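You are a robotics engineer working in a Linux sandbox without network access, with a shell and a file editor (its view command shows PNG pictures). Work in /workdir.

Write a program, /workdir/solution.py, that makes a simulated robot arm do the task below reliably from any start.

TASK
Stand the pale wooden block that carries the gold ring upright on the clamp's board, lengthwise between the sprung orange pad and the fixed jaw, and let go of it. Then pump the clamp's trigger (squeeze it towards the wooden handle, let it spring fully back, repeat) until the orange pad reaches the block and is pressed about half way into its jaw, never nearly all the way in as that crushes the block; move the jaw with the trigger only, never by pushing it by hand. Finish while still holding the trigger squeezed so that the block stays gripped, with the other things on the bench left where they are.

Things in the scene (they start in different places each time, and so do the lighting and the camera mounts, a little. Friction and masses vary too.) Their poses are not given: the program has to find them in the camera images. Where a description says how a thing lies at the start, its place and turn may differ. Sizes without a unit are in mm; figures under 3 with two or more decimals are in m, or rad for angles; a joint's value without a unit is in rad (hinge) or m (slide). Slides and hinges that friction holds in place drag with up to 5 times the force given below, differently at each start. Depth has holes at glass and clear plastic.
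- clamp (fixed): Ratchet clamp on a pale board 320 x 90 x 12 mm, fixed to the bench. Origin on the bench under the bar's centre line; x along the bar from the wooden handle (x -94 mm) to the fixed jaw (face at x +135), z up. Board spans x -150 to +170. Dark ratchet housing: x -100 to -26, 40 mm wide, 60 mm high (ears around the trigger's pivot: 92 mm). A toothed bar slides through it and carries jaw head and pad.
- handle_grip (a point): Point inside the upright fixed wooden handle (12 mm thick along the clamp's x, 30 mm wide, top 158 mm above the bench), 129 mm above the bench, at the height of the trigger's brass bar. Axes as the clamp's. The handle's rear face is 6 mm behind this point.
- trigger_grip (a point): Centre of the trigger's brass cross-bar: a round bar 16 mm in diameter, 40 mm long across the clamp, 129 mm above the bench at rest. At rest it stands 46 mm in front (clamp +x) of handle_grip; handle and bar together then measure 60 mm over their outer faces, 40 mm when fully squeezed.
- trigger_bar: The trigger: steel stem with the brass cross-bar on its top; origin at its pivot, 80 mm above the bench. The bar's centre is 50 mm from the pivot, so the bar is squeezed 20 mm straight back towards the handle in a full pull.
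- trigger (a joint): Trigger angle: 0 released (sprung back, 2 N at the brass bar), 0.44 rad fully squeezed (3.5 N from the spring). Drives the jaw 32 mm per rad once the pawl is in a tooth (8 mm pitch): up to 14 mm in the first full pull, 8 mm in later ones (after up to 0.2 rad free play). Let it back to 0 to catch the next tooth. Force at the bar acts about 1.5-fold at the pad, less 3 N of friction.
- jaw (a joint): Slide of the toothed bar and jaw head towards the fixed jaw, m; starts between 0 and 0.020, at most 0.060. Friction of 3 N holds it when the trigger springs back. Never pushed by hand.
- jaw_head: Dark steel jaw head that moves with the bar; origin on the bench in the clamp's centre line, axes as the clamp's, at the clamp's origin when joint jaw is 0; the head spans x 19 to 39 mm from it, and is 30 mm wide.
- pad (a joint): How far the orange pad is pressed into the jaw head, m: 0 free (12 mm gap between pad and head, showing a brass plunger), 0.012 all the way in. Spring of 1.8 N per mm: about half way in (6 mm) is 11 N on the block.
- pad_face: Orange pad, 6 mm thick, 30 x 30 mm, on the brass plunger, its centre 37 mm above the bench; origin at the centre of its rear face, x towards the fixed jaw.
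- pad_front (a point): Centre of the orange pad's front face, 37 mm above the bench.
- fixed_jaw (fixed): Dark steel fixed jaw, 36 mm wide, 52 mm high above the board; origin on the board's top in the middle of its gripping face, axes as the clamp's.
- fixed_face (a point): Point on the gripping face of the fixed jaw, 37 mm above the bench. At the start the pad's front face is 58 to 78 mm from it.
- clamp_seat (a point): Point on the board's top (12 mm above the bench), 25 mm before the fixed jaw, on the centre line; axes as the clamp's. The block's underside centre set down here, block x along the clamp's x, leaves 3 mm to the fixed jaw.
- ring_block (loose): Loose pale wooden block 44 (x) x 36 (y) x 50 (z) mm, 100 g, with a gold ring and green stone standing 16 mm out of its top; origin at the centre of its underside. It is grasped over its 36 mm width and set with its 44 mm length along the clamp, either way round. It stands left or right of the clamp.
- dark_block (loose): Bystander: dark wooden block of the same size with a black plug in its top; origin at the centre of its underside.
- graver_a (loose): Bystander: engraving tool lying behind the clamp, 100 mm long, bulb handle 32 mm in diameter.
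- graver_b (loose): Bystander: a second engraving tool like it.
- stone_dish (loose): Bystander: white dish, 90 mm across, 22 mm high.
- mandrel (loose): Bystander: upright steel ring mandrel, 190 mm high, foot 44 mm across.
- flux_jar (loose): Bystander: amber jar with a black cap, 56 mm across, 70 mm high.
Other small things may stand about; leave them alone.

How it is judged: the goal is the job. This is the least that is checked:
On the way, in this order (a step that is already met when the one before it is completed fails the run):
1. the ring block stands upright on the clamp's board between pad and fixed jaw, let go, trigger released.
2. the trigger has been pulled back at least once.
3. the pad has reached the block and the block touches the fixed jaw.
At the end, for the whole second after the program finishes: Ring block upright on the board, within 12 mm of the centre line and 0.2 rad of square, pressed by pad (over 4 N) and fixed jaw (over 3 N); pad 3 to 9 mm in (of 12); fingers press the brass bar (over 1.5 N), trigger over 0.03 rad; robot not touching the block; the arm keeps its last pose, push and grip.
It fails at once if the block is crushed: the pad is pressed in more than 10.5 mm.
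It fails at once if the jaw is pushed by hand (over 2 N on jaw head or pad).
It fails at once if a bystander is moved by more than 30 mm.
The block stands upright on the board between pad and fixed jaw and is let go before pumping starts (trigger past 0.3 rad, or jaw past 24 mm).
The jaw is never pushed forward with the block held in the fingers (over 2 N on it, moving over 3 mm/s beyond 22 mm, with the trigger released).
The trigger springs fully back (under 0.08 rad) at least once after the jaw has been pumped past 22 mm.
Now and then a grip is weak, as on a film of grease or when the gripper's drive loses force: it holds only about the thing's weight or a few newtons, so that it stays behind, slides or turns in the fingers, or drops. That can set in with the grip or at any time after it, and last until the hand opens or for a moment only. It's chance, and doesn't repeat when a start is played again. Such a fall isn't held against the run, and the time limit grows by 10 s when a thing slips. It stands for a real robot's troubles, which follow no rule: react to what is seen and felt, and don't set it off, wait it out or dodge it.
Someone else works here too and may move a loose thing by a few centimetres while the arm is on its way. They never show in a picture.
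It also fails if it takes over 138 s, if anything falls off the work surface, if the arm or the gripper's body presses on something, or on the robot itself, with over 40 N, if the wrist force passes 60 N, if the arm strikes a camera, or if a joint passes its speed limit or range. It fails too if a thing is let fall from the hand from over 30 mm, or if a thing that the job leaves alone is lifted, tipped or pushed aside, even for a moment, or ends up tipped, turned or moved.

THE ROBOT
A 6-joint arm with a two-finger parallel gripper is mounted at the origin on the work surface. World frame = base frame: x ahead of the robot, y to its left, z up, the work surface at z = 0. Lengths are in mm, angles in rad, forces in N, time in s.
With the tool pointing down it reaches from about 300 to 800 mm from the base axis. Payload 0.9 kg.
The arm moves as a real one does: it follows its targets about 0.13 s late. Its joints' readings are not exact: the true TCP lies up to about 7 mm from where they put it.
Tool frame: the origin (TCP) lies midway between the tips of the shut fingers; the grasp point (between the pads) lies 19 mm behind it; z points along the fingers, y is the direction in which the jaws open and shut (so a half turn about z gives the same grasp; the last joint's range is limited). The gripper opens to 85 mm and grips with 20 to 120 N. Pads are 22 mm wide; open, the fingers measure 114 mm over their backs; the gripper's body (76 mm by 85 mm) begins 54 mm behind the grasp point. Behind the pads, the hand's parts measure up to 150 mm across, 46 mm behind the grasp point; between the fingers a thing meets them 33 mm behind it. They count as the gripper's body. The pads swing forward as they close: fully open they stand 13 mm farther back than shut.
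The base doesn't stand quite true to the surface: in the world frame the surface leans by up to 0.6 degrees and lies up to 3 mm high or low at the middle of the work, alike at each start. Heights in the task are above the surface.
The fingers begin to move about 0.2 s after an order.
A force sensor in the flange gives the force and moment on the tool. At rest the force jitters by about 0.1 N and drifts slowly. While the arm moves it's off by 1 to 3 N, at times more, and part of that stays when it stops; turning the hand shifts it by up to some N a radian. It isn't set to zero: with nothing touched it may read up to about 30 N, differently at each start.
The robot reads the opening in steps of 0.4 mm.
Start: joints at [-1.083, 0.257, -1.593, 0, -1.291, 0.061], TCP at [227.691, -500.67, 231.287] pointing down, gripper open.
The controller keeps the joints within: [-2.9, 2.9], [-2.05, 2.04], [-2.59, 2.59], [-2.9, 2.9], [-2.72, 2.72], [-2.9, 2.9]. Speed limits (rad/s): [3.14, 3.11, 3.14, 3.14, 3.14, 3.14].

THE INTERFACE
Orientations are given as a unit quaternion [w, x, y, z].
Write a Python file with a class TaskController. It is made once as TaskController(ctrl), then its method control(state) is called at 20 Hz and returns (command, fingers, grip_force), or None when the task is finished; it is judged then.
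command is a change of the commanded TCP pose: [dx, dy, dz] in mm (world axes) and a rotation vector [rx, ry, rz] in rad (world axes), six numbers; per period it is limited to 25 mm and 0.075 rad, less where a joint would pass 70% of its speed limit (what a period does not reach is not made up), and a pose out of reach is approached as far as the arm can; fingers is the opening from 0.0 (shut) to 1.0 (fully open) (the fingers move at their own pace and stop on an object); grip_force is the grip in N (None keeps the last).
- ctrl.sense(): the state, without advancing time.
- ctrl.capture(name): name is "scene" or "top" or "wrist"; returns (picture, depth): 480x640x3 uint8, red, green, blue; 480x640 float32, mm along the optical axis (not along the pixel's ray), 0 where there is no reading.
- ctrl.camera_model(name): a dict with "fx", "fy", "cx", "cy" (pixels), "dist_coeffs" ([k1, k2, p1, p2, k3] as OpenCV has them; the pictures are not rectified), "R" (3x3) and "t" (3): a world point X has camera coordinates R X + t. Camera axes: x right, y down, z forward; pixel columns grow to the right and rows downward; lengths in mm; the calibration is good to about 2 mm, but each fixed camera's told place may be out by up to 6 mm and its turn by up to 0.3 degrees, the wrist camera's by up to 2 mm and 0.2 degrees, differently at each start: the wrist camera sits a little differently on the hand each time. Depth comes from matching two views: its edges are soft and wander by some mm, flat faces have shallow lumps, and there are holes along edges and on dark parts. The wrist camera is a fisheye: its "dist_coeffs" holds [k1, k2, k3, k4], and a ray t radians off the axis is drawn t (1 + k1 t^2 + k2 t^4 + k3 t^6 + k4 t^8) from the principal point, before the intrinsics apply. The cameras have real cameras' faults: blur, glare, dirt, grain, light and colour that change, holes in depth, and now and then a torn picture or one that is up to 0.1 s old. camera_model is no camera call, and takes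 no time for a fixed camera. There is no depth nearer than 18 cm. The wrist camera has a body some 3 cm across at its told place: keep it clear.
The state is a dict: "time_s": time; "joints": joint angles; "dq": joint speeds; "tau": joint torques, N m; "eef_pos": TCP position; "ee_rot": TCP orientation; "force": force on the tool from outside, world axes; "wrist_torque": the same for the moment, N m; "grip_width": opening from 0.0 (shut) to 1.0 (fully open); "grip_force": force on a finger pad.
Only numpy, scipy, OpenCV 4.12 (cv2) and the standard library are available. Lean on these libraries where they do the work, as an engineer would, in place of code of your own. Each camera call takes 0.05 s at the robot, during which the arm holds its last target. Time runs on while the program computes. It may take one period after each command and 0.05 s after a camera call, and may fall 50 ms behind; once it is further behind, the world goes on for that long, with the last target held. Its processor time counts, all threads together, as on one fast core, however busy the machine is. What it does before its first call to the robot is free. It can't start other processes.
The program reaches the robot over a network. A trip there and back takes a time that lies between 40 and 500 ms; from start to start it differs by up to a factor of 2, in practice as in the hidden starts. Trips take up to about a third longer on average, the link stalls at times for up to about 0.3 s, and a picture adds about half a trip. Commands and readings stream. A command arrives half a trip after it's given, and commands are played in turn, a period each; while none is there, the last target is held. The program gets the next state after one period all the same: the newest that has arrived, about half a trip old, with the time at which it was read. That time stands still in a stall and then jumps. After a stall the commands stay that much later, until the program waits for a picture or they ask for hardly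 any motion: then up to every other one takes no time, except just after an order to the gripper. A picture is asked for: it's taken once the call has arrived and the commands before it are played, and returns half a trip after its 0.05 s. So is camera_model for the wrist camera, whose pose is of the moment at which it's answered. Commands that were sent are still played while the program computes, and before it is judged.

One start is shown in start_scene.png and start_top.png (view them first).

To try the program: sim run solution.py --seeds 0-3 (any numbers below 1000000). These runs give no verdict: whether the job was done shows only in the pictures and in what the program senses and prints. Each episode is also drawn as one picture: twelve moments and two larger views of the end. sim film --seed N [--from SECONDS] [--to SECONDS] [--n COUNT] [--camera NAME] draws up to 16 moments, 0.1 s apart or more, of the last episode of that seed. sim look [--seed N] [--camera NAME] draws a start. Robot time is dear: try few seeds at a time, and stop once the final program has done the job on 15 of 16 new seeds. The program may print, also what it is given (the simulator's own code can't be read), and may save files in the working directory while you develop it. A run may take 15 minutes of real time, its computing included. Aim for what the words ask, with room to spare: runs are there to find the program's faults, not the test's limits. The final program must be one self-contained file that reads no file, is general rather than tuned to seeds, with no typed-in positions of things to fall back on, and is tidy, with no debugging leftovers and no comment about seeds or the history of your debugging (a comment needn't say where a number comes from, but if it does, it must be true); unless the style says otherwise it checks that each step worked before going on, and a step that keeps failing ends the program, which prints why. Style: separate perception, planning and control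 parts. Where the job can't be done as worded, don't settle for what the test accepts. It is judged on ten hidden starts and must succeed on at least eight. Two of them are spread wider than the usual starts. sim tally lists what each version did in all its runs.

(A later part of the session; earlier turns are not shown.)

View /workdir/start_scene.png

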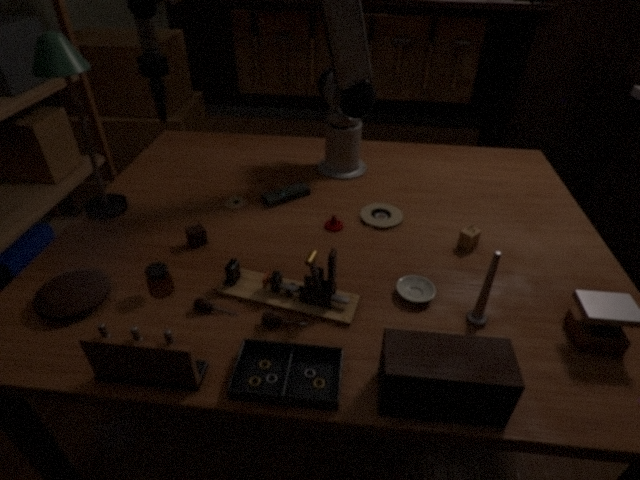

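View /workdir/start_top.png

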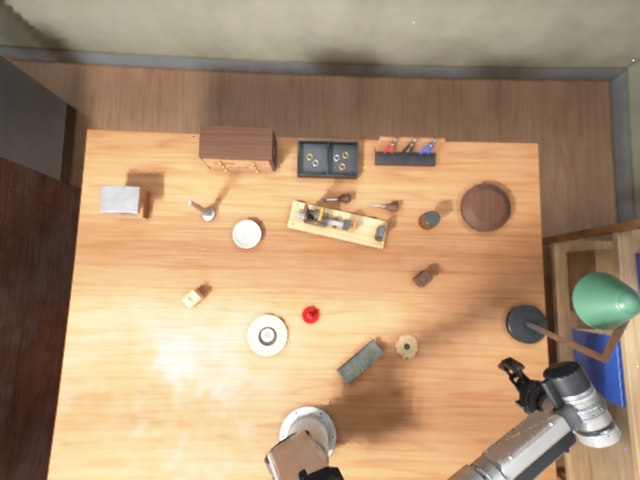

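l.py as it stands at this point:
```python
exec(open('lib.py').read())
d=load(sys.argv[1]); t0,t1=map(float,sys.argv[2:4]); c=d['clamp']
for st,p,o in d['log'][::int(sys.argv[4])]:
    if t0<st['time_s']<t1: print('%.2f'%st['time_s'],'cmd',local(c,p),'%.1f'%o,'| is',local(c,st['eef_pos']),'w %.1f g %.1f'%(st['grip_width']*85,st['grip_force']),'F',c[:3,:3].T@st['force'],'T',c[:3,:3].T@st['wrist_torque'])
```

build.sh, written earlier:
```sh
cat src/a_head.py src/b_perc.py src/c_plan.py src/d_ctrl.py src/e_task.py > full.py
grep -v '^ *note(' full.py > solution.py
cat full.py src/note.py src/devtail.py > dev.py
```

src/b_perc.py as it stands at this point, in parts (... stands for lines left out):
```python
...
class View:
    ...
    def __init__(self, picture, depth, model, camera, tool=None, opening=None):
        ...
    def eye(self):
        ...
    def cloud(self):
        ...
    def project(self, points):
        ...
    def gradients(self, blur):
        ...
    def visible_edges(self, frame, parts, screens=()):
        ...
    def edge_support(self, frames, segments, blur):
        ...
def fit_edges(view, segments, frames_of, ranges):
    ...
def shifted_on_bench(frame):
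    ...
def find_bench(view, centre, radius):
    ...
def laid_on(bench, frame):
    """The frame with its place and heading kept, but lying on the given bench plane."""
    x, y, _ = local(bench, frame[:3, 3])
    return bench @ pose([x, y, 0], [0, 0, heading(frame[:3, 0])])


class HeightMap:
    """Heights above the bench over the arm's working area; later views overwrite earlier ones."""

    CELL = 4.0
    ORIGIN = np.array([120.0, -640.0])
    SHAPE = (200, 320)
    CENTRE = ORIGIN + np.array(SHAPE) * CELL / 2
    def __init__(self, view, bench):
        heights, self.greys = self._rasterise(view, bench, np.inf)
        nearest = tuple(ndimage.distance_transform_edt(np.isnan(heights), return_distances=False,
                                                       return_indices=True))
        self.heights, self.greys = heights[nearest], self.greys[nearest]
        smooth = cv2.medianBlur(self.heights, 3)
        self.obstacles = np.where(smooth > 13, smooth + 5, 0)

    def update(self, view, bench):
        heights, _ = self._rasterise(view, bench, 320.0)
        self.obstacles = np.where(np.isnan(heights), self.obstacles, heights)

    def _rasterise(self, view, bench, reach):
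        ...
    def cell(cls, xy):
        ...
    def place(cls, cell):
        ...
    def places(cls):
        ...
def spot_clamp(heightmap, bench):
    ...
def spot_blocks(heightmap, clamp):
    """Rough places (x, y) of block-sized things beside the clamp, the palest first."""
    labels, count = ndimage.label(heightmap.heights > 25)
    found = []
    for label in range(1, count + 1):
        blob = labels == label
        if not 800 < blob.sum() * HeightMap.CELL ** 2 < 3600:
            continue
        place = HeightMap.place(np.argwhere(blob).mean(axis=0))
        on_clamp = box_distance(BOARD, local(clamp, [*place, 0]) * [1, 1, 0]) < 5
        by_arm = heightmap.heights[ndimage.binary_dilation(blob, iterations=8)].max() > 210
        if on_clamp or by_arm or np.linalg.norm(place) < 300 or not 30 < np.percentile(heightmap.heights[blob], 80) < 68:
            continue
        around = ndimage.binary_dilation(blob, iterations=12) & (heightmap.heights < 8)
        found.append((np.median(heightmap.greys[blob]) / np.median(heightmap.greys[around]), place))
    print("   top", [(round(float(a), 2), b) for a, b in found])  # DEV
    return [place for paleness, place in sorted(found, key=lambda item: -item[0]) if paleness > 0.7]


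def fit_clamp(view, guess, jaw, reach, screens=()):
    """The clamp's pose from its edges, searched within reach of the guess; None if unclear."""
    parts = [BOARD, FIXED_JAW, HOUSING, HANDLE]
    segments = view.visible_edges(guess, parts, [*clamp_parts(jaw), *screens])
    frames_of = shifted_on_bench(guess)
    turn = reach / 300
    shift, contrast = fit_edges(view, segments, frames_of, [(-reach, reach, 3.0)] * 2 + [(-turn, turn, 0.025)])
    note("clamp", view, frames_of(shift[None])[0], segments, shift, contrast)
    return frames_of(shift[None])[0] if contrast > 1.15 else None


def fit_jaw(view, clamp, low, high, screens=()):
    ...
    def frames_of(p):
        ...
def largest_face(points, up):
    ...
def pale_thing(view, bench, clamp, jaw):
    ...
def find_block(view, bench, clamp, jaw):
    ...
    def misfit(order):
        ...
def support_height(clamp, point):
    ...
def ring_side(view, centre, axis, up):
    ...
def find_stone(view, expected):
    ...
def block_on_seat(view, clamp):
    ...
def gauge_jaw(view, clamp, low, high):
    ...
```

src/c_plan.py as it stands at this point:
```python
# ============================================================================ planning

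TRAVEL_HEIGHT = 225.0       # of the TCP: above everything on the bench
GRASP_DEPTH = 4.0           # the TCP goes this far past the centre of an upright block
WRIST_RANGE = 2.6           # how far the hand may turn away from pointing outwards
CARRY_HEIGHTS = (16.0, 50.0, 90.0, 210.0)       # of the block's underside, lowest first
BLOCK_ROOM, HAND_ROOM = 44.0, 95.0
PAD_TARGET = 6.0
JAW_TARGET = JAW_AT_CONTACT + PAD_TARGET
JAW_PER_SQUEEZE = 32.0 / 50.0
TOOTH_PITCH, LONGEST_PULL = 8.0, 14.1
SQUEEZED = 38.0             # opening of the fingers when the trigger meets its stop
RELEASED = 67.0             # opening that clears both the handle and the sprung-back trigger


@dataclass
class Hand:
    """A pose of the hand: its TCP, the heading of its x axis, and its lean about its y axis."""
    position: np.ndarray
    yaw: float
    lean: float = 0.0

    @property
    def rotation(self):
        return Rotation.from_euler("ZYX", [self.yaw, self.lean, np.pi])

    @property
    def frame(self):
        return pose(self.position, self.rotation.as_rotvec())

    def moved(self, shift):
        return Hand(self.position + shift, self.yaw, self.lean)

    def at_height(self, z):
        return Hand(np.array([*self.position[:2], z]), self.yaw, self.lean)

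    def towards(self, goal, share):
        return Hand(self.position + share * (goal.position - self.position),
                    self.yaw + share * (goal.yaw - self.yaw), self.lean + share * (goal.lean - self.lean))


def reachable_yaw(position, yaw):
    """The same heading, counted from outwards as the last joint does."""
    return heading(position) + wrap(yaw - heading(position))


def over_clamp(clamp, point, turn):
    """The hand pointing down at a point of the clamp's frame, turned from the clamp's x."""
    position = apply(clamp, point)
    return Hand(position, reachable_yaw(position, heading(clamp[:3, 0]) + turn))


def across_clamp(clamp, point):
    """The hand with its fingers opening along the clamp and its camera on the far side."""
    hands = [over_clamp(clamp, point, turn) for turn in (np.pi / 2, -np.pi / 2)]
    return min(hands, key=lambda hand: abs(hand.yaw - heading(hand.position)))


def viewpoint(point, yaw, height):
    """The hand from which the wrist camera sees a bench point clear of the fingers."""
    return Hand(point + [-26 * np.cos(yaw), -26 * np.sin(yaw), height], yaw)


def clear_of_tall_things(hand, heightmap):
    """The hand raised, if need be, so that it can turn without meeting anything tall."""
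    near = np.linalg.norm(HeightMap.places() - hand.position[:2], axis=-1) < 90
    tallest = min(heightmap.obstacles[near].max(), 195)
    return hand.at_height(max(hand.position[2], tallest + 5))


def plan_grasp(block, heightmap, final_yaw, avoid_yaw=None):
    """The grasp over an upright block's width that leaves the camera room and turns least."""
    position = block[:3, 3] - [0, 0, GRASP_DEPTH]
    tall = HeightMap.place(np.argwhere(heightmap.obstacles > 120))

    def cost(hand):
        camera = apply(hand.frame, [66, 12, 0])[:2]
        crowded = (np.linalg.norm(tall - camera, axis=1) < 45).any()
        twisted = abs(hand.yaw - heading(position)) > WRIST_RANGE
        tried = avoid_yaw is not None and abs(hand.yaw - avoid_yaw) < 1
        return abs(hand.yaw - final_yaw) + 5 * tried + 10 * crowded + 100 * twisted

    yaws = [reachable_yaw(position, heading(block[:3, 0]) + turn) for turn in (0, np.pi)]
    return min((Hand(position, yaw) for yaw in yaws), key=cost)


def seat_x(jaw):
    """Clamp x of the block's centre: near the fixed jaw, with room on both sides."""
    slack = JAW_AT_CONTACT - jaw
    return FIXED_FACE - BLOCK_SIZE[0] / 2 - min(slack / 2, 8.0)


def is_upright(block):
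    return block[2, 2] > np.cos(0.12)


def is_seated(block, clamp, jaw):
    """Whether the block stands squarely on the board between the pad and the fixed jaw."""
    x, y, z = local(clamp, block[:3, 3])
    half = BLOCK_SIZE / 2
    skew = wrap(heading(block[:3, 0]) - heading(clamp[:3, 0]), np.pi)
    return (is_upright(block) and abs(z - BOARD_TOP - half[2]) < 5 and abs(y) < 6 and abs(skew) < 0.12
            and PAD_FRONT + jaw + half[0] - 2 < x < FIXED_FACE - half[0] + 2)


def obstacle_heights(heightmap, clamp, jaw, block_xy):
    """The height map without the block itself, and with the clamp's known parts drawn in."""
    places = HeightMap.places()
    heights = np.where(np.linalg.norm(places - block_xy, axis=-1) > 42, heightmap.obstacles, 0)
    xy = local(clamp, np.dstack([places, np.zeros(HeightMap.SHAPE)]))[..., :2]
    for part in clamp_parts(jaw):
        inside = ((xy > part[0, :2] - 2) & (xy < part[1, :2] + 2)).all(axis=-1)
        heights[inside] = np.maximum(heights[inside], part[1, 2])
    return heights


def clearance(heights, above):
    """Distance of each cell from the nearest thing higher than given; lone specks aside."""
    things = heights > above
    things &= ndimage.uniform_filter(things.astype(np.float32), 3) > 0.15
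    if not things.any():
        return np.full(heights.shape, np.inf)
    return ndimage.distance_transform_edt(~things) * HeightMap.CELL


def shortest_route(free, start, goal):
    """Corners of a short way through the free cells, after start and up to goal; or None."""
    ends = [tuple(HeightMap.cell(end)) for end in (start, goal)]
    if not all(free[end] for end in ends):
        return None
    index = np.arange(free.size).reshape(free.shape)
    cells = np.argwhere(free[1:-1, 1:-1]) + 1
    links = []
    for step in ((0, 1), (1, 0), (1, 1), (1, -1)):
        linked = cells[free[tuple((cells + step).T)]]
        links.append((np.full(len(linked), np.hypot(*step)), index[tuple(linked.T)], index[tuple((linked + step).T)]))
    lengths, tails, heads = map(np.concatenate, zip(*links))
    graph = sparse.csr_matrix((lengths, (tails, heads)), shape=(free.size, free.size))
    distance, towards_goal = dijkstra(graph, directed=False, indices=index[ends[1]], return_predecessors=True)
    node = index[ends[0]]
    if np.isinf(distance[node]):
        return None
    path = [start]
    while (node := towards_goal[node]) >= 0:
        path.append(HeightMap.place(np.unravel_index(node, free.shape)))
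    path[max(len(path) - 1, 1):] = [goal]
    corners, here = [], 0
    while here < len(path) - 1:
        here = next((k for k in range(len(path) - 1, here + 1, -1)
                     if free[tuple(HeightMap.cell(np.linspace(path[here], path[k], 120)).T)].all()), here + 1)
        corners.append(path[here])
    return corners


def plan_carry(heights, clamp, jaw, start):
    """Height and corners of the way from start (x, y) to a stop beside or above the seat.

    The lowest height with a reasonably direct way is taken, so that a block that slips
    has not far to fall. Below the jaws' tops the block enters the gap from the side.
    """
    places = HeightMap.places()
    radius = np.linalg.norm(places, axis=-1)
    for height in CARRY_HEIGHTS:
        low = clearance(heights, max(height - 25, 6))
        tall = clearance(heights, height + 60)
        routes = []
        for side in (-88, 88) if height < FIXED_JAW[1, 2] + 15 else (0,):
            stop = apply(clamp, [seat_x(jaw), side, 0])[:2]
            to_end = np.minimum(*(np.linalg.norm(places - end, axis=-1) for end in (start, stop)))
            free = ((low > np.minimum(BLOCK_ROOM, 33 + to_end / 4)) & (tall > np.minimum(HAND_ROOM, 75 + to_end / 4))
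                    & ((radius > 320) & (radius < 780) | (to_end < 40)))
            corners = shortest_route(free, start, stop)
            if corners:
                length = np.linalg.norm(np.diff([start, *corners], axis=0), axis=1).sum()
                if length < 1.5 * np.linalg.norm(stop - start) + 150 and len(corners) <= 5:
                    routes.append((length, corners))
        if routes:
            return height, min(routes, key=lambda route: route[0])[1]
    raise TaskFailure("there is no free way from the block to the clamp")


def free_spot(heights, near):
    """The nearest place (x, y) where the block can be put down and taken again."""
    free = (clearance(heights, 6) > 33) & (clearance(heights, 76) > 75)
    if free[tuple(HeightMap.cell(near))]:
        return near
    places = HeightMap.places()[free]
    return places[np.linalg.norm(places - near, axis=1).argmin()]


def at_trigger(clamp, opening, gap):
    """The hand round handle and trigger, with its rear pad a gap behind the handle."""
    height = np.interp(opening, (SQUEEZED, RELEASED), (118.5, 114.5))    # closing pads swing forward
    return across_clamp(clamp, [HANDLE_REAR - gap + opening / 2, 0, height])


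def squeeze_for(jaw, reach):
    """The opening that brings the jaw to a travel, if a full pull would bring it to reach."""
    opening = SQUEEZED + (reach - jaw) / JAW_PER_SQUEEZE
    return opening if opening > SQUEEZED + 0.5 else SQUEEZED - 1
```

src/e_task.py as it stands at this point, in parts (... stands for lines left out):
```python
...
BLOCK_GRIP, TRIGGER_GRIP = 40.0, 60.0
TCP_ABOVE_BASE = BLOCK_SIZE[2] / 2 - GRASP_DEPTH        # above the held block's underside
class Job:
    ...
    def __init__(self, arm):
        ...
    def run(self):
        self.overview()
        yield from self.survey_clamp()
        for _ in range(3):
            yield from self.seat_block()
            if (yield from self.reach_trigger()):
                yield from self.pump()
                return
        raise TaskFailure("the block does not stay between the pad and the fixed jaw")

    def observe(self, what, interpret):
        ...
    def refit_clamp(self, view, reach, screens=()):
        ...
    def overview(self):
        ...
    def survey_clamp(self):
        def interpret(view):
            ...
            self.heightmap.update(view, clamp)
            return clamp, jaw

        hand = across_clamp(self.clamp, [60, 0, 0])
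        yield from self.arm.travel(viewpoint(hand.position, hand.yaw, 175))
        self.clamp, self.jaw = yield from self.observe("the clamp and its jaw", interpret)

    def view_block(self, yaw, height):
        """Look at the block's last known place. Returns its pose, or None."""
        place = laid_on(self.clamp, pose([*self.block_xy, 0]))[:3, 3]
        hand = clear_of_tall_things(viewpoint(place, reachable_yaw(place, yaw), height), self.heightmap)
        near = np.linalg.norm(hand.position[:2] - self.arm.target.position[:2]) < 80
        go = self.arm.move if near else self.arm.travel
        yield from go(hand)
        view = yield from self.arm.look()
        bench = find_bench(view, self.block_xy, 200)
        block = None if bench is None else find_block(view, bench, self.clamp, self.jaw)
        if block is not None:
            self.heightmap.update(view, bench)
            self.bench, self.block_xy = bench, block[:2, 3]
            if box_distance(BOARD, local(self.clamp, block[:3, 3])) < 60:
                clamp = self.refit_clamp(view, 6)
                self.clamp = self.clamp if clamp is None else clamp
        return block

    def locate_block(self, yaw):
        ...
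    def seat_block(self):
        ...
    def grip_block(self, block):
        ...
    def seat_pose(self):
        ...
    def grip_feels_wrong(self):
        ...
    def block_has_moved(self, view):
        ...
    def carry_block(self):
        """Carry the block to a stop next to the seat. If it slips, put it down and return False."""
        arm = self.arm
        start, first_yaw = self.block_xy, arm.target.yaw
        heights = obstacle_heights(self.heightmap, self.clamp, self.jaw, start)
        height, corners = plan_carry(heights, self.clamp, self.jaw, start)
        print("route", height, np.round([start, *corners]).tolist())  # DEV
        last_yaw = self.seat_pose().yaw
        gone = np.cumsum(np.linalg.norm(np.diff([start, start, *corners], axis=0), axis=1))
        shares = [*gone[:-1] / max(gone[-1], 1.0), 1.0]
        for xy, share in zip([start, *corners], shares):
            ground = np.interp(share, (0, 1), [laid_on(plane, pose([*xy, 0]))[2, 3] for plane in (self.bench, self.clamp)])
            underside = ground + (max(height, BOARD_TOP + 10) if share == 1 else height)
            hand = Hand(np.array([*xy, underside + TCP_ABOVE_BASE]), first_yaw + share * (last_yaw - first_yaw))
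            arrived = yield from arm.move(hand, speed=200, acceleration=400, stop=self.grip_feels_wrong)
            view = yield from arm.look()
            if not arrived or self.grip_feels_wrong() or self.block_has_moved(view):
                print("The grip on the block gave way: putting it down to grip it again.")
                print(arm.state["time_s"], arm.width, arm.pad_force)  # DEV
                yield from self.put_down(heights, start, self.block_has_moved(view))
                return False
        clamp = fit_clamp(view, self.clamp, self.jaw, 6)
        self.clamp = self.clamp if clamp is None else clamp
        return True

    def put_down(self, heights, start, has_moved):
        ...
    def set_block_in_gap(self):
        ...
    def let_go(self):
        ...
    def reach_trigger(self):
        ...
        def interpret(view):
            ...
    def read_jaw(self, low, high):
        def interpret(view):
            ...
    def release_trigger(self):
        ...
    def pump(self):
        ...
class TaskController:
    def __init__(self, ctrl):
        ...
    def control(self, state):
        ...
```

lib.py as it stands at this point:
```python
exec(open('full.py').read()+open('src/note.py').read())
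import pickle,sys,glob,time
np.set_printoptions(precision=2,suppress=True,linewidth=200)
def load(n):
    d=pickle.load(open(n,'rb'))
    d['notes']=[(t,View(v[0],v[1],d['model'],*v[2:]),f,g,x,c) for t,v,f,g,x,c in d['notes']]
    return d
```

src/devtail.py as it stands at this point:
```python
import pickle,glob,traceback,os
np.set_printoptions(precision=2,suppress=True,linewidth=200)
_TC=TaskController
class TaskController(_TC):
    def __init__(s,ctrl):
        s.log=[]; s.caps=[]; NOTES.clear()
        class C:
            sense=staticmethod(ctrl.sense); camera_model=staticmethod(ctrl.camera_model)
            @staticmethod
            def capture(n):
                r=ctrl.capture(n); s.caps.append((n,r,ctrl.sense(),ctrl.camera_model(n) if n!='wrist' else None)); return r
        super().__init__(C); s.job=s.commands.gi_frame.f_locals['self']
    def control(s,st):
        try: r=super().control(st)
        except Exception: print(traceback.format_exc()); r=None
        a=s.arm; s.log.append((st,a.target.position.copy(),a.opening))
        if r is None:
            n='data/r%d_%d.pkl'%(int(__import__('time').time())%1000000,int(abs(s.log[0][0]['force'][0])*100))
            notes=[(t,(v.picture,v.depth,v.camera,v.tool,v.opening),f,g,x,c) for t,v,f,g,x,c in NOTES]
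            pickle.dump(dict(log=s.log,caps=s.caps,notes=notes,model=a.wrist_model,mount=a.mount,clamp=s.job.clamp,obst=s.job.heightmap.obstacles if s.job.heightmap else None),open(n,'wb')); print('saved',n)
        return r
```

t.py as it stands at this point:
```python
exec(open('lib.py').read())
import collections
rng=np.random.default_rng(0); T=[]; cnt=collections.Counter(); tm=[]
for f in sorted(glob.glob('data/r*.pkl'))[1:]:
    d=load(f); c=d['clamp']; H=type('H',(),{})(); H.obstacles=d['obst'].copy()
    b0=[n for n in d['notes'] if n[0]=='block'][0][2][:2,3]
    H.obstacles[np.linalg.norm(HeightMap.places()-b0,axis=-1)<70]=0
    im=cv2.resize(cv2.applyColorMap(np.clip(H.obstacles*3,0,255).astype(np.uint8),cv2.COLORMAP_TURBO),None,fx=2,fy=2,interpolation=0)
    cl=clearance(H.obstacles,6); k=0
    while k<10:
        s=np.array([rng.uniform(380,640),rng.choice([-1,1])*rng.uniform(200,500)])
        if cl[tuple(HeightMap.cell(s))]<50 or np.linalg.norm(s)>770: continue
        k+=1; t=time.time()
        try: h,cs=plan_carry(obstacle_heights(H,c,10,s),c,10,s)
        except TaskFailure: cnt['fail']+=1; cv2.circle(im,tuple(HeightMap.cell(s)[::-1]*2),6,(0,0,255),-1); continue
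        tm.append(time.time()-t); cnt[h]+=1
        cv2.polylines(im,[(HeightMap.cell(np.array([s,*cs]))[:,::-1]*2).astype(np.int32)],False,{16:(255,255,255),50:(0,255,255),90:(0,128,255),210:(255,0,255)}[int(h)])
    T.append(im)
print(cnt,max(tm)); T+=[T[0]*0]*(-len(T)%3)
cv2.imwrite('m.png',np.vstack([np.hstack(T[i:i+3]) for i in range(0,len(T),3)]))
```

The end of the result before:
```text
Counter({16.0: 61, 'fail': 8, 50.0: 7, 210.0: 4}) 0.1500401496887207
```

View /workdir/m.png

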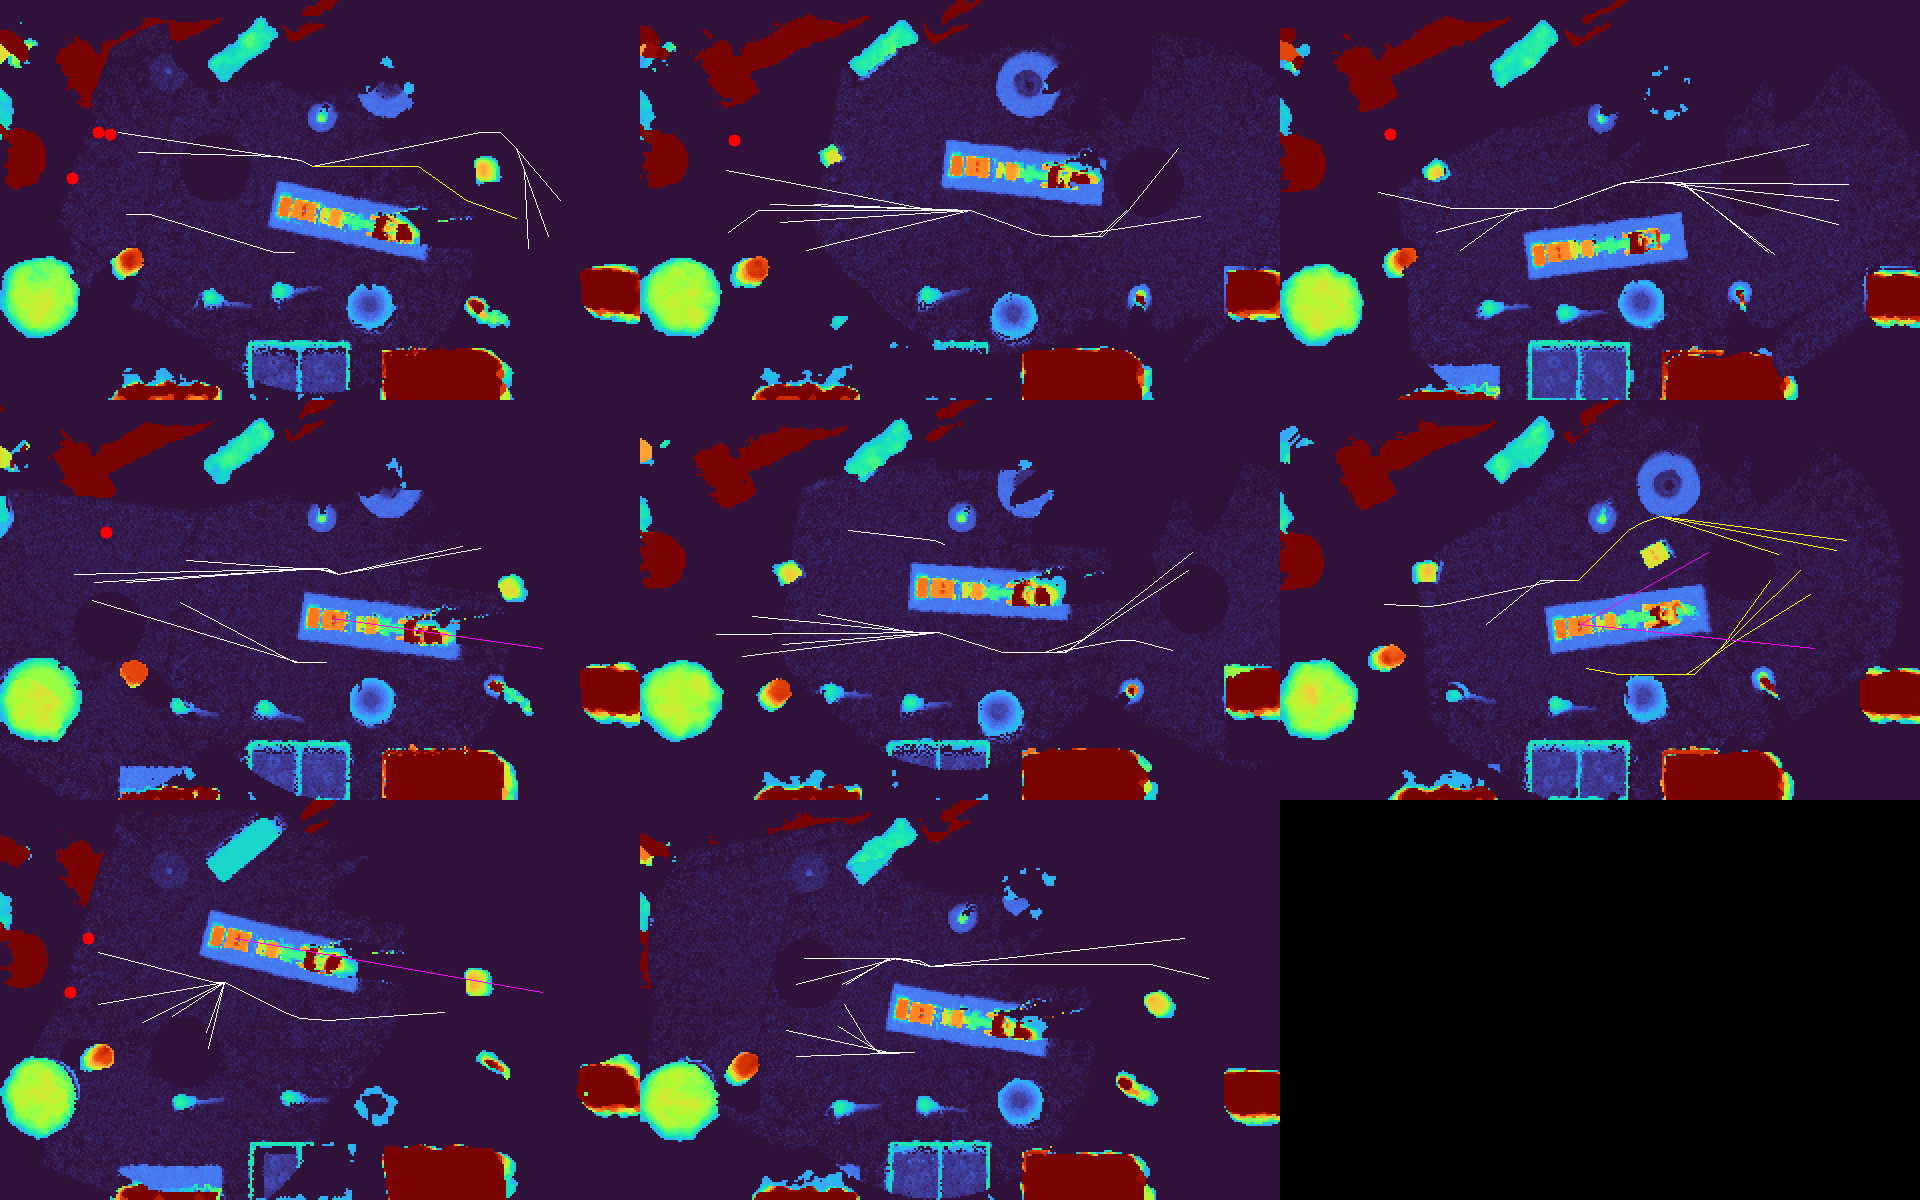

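```bash
cd /workdir; python3 - <<'E'
def sub(f,a,b):
    s=open(f).read(); assert a in s,(f,a); open(f,'w').write(s.replace(a,b))
p='src/b_perc.py'
sub(p,'''    """Heights above the bench over the arm's working area; later views overwrite earlier ones."""''','''    """Heights above the bench over the arm's working area.

    heights and greys are the top camera's. obstacles starts from them and is corrected by
    wrist views; charted marks the cells these have covered, as only they show low things.
    """''')
sub(p,'''        self.obstacles = np.where(smooth > 13, smooth + 5, 0)
''','''        self.obstacles = np.where(smooth > 13, smooth + 5, 0)
        self.charted = np.zeros(self.SHAPE, bool)
''')
sub(p,'''320.0)
        self.obstacles = np.where(np.isnan(heights), self.obstacles, heights)
''','''360.0)
        self.obstacles = np.where(heights < 5, 0, np.fmax(self.obstacles, heights))
        self.charted |= ndimage.binary_closing(~np.isnan(heights), iterations=2)
''')
sub(p,"        if on_clamp or by_arm or np","        if on_clamp or np")
sub(p,"        by_arm = heightmap.heights[ndimage.binary_dilation(blob, iterations=8)].max() > 210\n","")
s=open(p).read(); i=s.index("        around = ndimage.binary_dilation(blob"); j=s.index("def fit_clamp")
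s=s[:i]+'''        around = ndimage.binary_dilation(blob, iterations=12)
        paleness = np.median(heightmap.greys[blob]) / np.median(heightmap.greys[around & ~blob])
        by_arm = heightmap.heights[around].max() > 210      # soft depth edges leave such blobs
        if paleness > 0.7:
            found.append((by_arm - paleness, place))
    print("   top", [(round(float(a), 2), b) for a, b in found])  # DEV
    return [place for _, place in sorted(found, key=lambda item: item[0])]


'''+s[j:]
open(p,'w').write(s)
c='src/c_plan.py'
sub(c,'''    """The height map without the block itself, and with the clamp's known parts drawn in."""
    places = HeightMap.places()
    heights = np.where(np.linalg.norm(places - block_xy, axis=-1) > 42, heightmap.obstacles, 0)
''','''    """The height map without the block, with the clamp drawn in and uncharted ground occupied."""
    places = HeightMap.places()
    heights = np.where(heightmap.charted, heightmap.obstacles, np.maximum(heightmap.obstacles, 24))
    heights[np.linalg.norm(places - block_xy, axis=-1) < 42] = 0
''')
sub(c,"(16.0, 50.0, 90.0, 210.0)       #","(16.0, 50.0, 90.0)      #")
sub(c,'''    raise TaskFailure("there is no free way from the block to the clamp")''','''    return TRAVEL_HEIGHT - 15, [apply(clamp, [seat_x(jaw), 0, 0])[:2]]''')
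sub(c,"len(corners) <= 5","len(corners) <= 6")
t='src/e_task.py'
sub(t,'''        yield from self.survey_clamp()
''','''        yield from self.survey_clamp()
        yield from self.survey_way()
''')
sub(t,'''    def view_block(self''','''    def survey_way(self):
        """Chart the bench between block and clamp, from the side that the hand has hidden."""
        middle = (self.block_xy + self.seat_pose().position[:2]) / 2
        yaw = heading(middle)
        radius = max(np.linalg.norm(middle) - 130, 330)
        yield from self.arm.travel(Hand(np.array([radius * np.cos(yaw), radius * np.sin(yaw), TRAVEL_HEIGHT]), yaw))
        view = yield from self.arm.look()
        bench = find_bench(view, middle, 300)
        if bench is not None:
            self.heightmap.update(view, bench)

    def view_block(self''')
sub(t,'''        print("route"''','''        DUMP.append((heights, start, corners))  # DEV
        print("route"''')
sub('src/note.py','NOTES=[]','NOTES=[];DUMP=[]')
sub('src/devtail.py','NOTES.clear()','NOTES.clear(); DUMP.clear()')
sub('src/devtail.py','dict(log=','dict(dump=DUMP,log=')
E
sh build.sh
cat > inject.py <<'E'
# development only: loosens the fingers in mid-carry to exercise the slip recovery
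_DC=TaskController
class TaskController(_DC):
    t0=None; done=False; fast=0
    def control(s,st):
        active=s.t0 is not None and not s.done
        if active and SPOOF: st=dict(st,grip_force=40.,grip_width=max(st['grip_width'],35.5/85))
        r=super().control(st)
        if r is None: return r
        cmd,f,g=r
        if s.t0 is None and f==0 and np.linalg.norm(cmd[:2])>4:
            s.fast+=1
            if s.fast==3: s.t0=st['time_s']; print('INJECT',s.t0)
        if active:
            if f>0.5 or st['time_s']-s.t0>LAST: s.done=True
            else: f=36.6/85
        return cmd,f,g
E
(cat dev.py; echo "SPOOF=True;LAST=99"; cat inject.py) > inj1.py; (cat dev.py; echo "SPOOF=False;LAST=0.25"; cat inject.py) > inj2.py
sim run inj1.py --seeds 12-13 > out.txt;sim run inj2.py --seeds 14 >> out.txt; grep -v -e '^        clamp' -e '^        gauge' out.txt
```

```text
seed 12: ran (79.45 s, 2.09 s of it while the program computed)
  peaks (forces smoothed over 0.04 s; joint_speed as a share of its limit): {'wrist_N': 13.11, 'joint_speed': 0.37}
  printed:
       top [(0.03, array([ 229.94, -628.45])), (-0.76, array([469.17, 346.29])), (-1.21, array([ 582.93, -275.89]))]
        jaw 19.26 2.11
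        block [ 0.2  -0.03  0.01 39.77 32.03  5.68  0.    1.    2.  ] 1.46
        block [ 1.23 -0.07 -0.02 38.85 32.82  5.7   0.    1.    2.  ] 1.55
        stone [1.27 0.28] 26.16
        stone [0.78 0.38] 27.55
    grip 35.345667447306795 42.25810468196869 18.6667
    route 16.0 [[581.0, -275.0], [630.0, -94.0], [629.0, -58.0]]
        stone [ 0.01 -0.2 ] 26.72
    INJECT 20.3917
    The grip on the block gave way: putting it down to grip it again.
    22.6167 36.49824355971897 0.0
        block [-2.65  0.07 -0.02 35.9  31.55 10.42  0.    1.    2.  ] 1.53
        block [ 2.1   0.31 -0.   38.62 31.39  7.52  0.    1.    2.  ] 1.5
        stone [0.25 0.28] 26.19
        stone [1.06 0.28] 28.25
    grip 35.345667447306795 41.47871911525726 41.1917
    route 16.0 [[596.0, -227.0], [630.0, -94.0], [629.0, -58.0]]
        stone [-0.03  0.05] 30.71
        stone [-0.03  0.01] 28.09
        stone [-0.04  0.04] 29.26
        stone [-0.07 -0.08] 28.22
    touch 0.9655621076994159 0.0 [1.52 8.69 4.81] 40.79327702522278
        block [ 1.55 -0.05  0.   39.74 31.33  6.52  0.    1.    2.  ] 1.44
    seated [105.57   0.79  36.73] 105.628125 54.7167
    65.3 cmd 37.0 w 37.3 jaw 26.88 g 13.5 [-4.25 -1.04  6.41]
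    71.1 cmd 37.0 w 37.3 jaw 35.06 g 13.4 [-4.42 -2.67  6.66]
    76.2 cmd 43.6 w 43.8 jaw 38.67 g 11.4 [-4.85 -1.04  3.06]
    77.8 cmd 41.3 w 41.5 jaw 39.80 g 12.2 [-4.65 -2.39  6.25]
    Done: the pad is 5.8 mm in and the trigger is held.
    saved data/r216229_305.pkl
seed 13: ran (85.07 s, 2.08 s of it while the program computed)
  peaks (forces smoothed over 0.04 s; joint_speed as a share of its limit): {'wrist_N': 17.38, 'joint_speed': 0.36}; upsets: ['ring_block was moved 32 mm at 2.7 s']
  printed:
       top [(-0.83, array([453.76, 342.  ])), (-1.26, array([ 463.56, -345.97]))]
        jaw 6.28 1.84
        block [-0.53  0.08  0.01 39.85 32.61  4.66  0.    1.    2.  ] 1.42
        block [ 0.91  1.13  0.   39.69 31.7   5.68  0.    1.    2.  ] 1.54
        stone [-1.36  0.78] 28.96
        stone [2.18 0.51] 30.77
    grip 35.345667447306795 41.77132308483124 19.4917
    route 16.0 [[443.0, -370.0], [478.0, -26.0], [487.0, -6.0]]
        stone [ 0.   -0.03] 29.74
    INJECT 21.275
    The grip on the block gave way: putting it down to grip it again.
    24.55 36.49824355971897 0.0
        block [ 0.4   0.58 -0.06 39.01 32.48  5.7   0.    1.    2.  ] 1.53
        block [ 1.51  0.88  0.02 38.48 31.46  7.15  0.    1.    2.  ] 1.48
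        stone [-0.99  1.04] 23.47
        stone [2.17 0.8 ] 22.48
    grip 35.345667447306795 40.80030083656311 38.875
    route 16.0 [[464.0, -96.0], [487.0, -6.0]]
        stone [0.03 0.  ] 21.92
        stone [ 0.09 -0.11] 23.37
        stone [ 0.19 -0.09] 22.67
    touch 1.2616597954191633 0.0 [-1.72 14.98 12.61] 41.1049622297287
        block [ 1.05  0.6  -0.01 39.53 32.68  4.83  0.    1.    2.  ] 1.36
    seated [106.19  -1.26  36.96] 105.0 49.9
    60.1 cmd 37.0 w 37.3 jaw 10.07 g 16.3 [-12.08  -1.46   9.13]
    65.8 cmd 37.0 w 37.3 jaw 18.08 g 15.8 [-10.94  -5.17  12.35]
    71.4 cmd 37.0 w 37.3 jaw 25.98 g 15.8 [-10.94  -4.51  11.63]
    77.0 cmd 37.0 w 37.3 jaw 33.50 g 16.0 [-12.33  -5.13  10.81]
    82.2 cmd 41.1 w 41.5 jaw 39.07 g 17.7 [-13.15  -5.52  10.56]
    83.5 cmd 39.6 w 40.0 jaw 39.69 g 18.0 [-11.85  -5.26   9.95]
    Done: the pad is 5.7 mm in and the trigger is held.
    saved data/r216234_200.pkl
seed 12 drawn, picture: /workdir/pics/film_15_12.png
seed 13 drawn, picture: /workdir/pics/film_15_13.png
2 run
seed 14: ran (88.4 s, 1.84 s of it while the program computed)
  peaks (forces smoothed over 0.04 s; joint_speed as a share of its limit): {'wrist_N': 16.33, 'joint_speed': 0.37}
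  printed:
       top [(-0.97, array([ 247.44, -176.52])), (-0.81, array([502.28, 333.56])), (-1.49, array([ 586.15, -293.01]))]
        jaw 3.26 1.57
        block [-0.34  0.58 -0.01 31.83 40.02  5.22  1.    0.    2.  ] 1.47
        block [-0.12  0.7   0.02 32.09 39.87  5.27  1.    0.    2.  ] 1.52
        stone [-0.62  0.97] 29.63
        stone [1.03 0.74] 32.14
    grip 35.345667447306795 41.39455497264862 18.9083
    route 16.0 [[580.0, -299.0], [522.0, -106.0], [523.0, -73.0]]
        stone [-0.01 -0.22] 31.56
    INJECT 20.8
    The grip on the block gave way: putting it down to grip it again.
    22.6833 34.577283372365336 41.39007925987244
        stone [  2.06 -17.87] 19.07
        block [ 0.11  1.01  0.01 32.08 39.78  5.27  1.    0.    2.  ] 1.55
        block [ 0.21  1.31 -0.01 32.75 38.88  5.57  1.    0.    2.  ] 1.58
        stone [0.67 1.55] 21.6
        stone [1.97 1.06] 21.76
    grip 35.345667447306795 41.62527859210968 33.9833
    route 16.0 [[542.0, -161.0], [522.0, -106.0], [524.0, -72.0]]
        stone [-0.23 -0.25] 22.27
        stone [-0.47 -0.21] 16.97
        stone [-0.18  0.36] 16.79
        stone [ 0.04 -0.06] 15.74
    touch 0.23168965423803556 -1.5 [2.67 4.66 8.52] 41.264464259147644
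        block [-0.44  0.65 -0.01 31.68 40.11  5.4   1.    0.    2.  ] 1.57
    seated [104.3   -0.75  36.89] 105.0 49.15
    60.2 cmd 37.0 w 37.3 jaw 9.38 g 14.6 [1.51 1.   3.76]
    66.2 cmd 37.0 w 37.3 jaw 17.97 g 15.1 [-0.04  2.61  6.65]
    72.2 cmd 37.0 w 37.3 jaw 25.04 g 15.2 [-0.63  2.56  6.64]
    78.1 cmd 37.0 w 37.3 jaw 34.40 g 15.2 [-0.28  2.96  6.71]
    83.5 cmd 42.5 w 43.0 jaw 38.56 g 14.8 [-0.58  3.24  5.64]
    85.2 cmd 40.3 w 40.7 jaw 39.09 g 15.5 [0.1  3.35 5.2 ]
    86.8 cmd 38.8 w 39.2 jaw 41.03 g 16.0 [0.48 2.9  4.26]
    Done: the pad is 7.0 mm in and the trigger is held.
    saved data/r216346_411.pkl
seed 14 drawn, picture: /workdir/pics/film_16_14.png
1 run
```

```bash
cd /workdir; sim film --seed 12 --from 20 --to 30 --n 12 --camera wrist; python3 l.py data/r216229_305.pkl 22 42 12 | cut -c1-120; cat > r.py <<'E'
exec(open('lib.py').read())
T=[]
for f in sys.argv[1:]:
    for H,s,cs in load(f)['dump'][:1]:
        im=cv2.resize(cv2.applyColorMap(np.clip(H*3,0,255).astype(np.uint8),cv2.COLORMAP_TURBO),None,fx=2,fy=2,interpolation=0)
        cv2.polylines(im,[(HeightMap.cell(np.array([s,*cs]))[:,::-1]*2).astype(np.int32)],False,(255,255,255)); T.append(im)
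T+=[T[0]*0]*(-len(T)%3)
cv2.imwrite('m.png',np.vstack([np.hstack(T[i:i+3]) for i in range(0,len(T),3)]))
E
python3 r.py data/r216229_305.pkl data/r216234_200.pkl data/r216346_411.pkl; grep -A100 'seed 14: ran' out.txt | grep -e gauge -e clamp | tail -16
```

View /workdir/m.png

```text
picture: /workdir/pics/part_1_12.png
22.86 cmd [139.26  94.64  37.05] 0.0 | is [139.66  94.88  38.11] w 36.5 g 40.0 F [-9.47  0.93 -2.06] T [-0.11 -0.41  0.3
24.22 cmd [139.28  94.72  33.05] 0.0 | is [139.37  95.08  36.41] w 36.5 g 40.0 F [-9.93  0.97 -2.36] T [-0.13 -0.41  0.3
25.57 cmd [139.3   94.79  29.05] 0.0 | is [139.42  94.86  32.03] w 36.5 g 40.0 F [-9.05  0.45 -2.38] T [-0.1  -0.39  0.3
26.95 cmd [139.32  94.86  25.05] 0.0 | is [139.44  94.91  28.01] w 36.5 g 40.0 F [-9.6   0.34 -1.44] T [-0.07 -0.43  0.3
28.32 cmd [139.33  94.92  21.55] 66.0 | is [139.57  95.    24.02] w 36.5 g 40.0 F [-9.1   1.26 -1.36] T [-0.11 -0.4   0.
29.67 cmd [139.29  94.76  30.35] 66.0 | is [139.58  95.01  22.  ] w 66.1 g 0.0 F [-9.61  1.12 -1.54] T [-0.1  -0.42  0.3
30.27 cmd [135.94  93.58  94.29] 85.0 | is [139.76  91.42  33.72] w 66.1 g 0.0 F [-8.6   0.31 -4.9 ] T [-0.13 -0.38  0.3
30.88 cmd [112.89  92.96 115.02] 85.0 | is [133.98  93.01  97.2 ] w 74.1 g 0.0 F [-9.06  1.28 -3.79] T [-0.1  -0.42  0.3
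32.10 cmd [112.63  92.   168.89] 85.0 | is [112.88  93.23 115.83] w 84.9 g 0.0 F [-9.32  1.32 -1.97] T [-0.12 -0.4   0.3
33.40 cmd [112.54  91.7  185.74] 85.0 | is [112.61  92.22 170.87] w 84.9 g 0.0 F [-9.09  0.57 -2.64] T [-0.12 -0.39  0.3
34.01 cmd [128.4   89.68 232.98] 85.0 | is [112.87  91.55 194.37] w 84.9 g 0.0 F [-8.92  0.98 -3.29] T [-0.12 -0.39  0.3
34.61 cmd [245.67  81.15 233.4 ] 85.0 | is [138.7   90.21 235.04] w 84.9 g 0.0 F [-8.72  1.76 -1.7 ] T [-0.12 -0.37  0.3
35.21 cmd [250.21  82.32 151.51] 85.0 | is [248.27  79.69 235.47] w 84.9 g 0.0 F [-9.11  0.94 -2.02] T [-0.13 -0.46  0.3
35.81 cmd [250.44  83.16 104.8 ] 85.0 | is [250.61  83.53 143.5 ] w 84.9 g 0.0 F [-9.11  1.81 -2.3 ] T [-0.1  -0.42  0.3
37.12 cmd [275.91  82.71  76.85] 66.0 | is [250.71  83.38 105.57] w 84.9 g 0.0 F [-10.07   1.01  -1.59] T [-0.11 -0.43  
37.73 cmd [276.11  83.45  35.61] 66.0 | is [276.41  82.68  76.44] w 66.1 g 0.0 F [-9.9   0.64 -1.16] T [-0.09 -0.45  0.3
38.33 cmd [276.17  83.69  21.86] 66.0 | is [276.61  83.37  32.37] w 66.1 g 0.0 F [-9.87  1.01 -2.08] T [-0.07 -0.43  0.3
39.55 cmd [276.17  83.69  21.86] 0.0 | is [276.7   83.89  22.53] w 66.1 g 0.0 F [-9.61  1.03 -1.87] T [-0.12 -0.41  0.33
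41.61 cmd [276.1   83.41  37.59] 0.0 | is [276.76  84.19  22.74] w 35.3 g 41.5 F [-10.15   1.1   10.01] T [-0.26 -0.31  
        clamp [0.51 0.03 0.  ] 1.49
        gauge [ 4.26 89.   89.  ] 0.0
        clamp [ 1.37 -0.15  0.  ] 1.49
        gauge [ 9.89 96.   96.  ] 0.0
        clamp [ 0.75 -0.06  0.  ] 1.49
        gauge [18.47 83.   83.  ] 0.0
        clamp [ 1.57 -0.11  0.  ] 1.48
        gauge [ 25.54 102.   102.  ] 0.0
        clamp [ 0.34 -0.21 -0.  ] 1.5
        gauge [34.9 90.  90. ] 0.0
        clamp [ 0.49 -0.26 -0.  ] 1.51
        gauge [ 39.07 102.   102.  ] 0.0
        clamp [ 1.08 -0.25 -0.  ] 1.5
        gauge [ 39.6 107.  108. ] 0.0
        clamp [ 0.24 -0.24 -0.  ] 1.5
        gauge [ 41.54 104.   104.  ] 0.0
```

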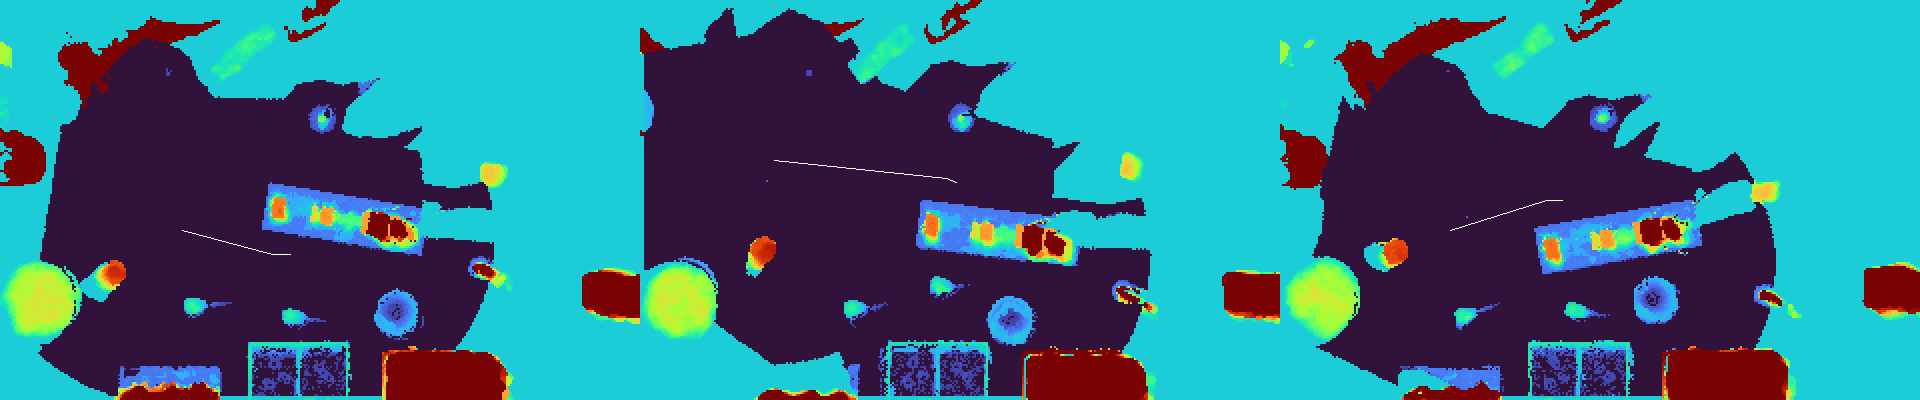

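```bash
cd /workdir; cat > t.py <<'E'
exec(open('lib.py').read())
def note(*a): pass
for f in sorted(glob.glob('data/r*.pkl'))[1:]:
    d=load(f); N=d['notes']; j0=[n for n in N if n[0]=='jaw'][0][4]; G=[n for n in N if n[0]=='gauge']; c=G[0][2]
    r=np.array([gauge_jaw(n[1],c,n[4][0]-6,n[4][0]+6) for n in G]); full=np.array([n[1].opening<38 for n in G])
    ph=(r[full]-10+4)%8-4
    e=[fit_jaw(n[1],c,x-3,x+3,[SEATED_BLOCK]) for n,x in zip(G,r)]
    print(f[-14:],'first-j0 %.2f'%(r[0]-j0),'phase',ph,'mean %.2f'%ph.mean(),'corr %.2f'%(ph.mean()-(r[0]-j0)),'| final %.1f'%(r[-1]-ph.mean()-34), 'edge-depth',np.array([np.nan if a is None else a-b for a,b in zip(e,r)]))
E
python3 t.py
```

```text
215571_780.pkl first-j0 -0.00 phase [1.05 0.46 0.33] mean 0.61 corr 0.61 | final 6.0 edge-depth [nan nan nan nan nan nan]
215588_115.pkl first-j0 0.83 phase [1.2  1.19 1.02 1.06] mean 1.12 corr 0.29 | final 5.1 edge-depth [nan nan nan nan nan nan nan]
215742_313.pkl first-j0 0.94 phase [1.5  0.76] mean 1.13 corr 0.19 | final 4.8 edge-depth [nan nan nan nan nan]
215752_190.pkl first-j0 0.27 phase [ 0.26  0.21  0.11 -0.27] mean 0.08 corr -0.20 | final 6.4 edge-depth [-0.14 -0.35   nan   nan   nan   nan   nan]
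215755_286.pkl first-j0 -1.82 phase [-1.   -1.09 -0.78 -1.08] mean -0.99 corr 0.83 | final 5.6 edge-depth [  nan -0.46   nan   nan   nan   nan   nan]
r215782_23.pkl first-j0 -1.26 phase [-0.88 -1.7  -2.42] mean -1.66 corr -0.41 | final 6.0 edge-depth [-0.72   nan   nan   nan   nan   nan]
215842_489.pkl first-j0 -0.54 phase [0.65 0.37 0.63 0.16] mean 0.45 corr 1.00 | final 5.1 edge-depth [ 0.54 -0.61 -0.39 -0.77   nan   nan   nan   nan   nan]
215855_250.pkl first-j0 0.44 phase [0.63 0.88 1.75 1.2 ] mean 1.12 corr 0.68 | final 5.9 edge-depth [-0.49 -0.41 -0.93   nan   nan   nan   nan   nan]
216229_305.pkl first-j0 0.44 phase [1.08 1.05] mean 1.06 corr 0.62 | final 4.8 edge-depth [nan nan nan nan nan]
216234_200.pkl first-j0 -0.01 phase [ 0.    0.01 -0.06 -0.64] mean -0.17 corr -0.16 | final 5.7 edge-depth [ 0.04 -0.16 -0.31 -0.19   nan   nan   nan]
216346_411.pkl first-j0 1.01 phase [0.73 0.71 0.59 0.72] mean 0.68 corr -0.32 | final 6.6 edge-depth [-0.16   nan -0.2    nan   nan   nan   nan   nan]
```

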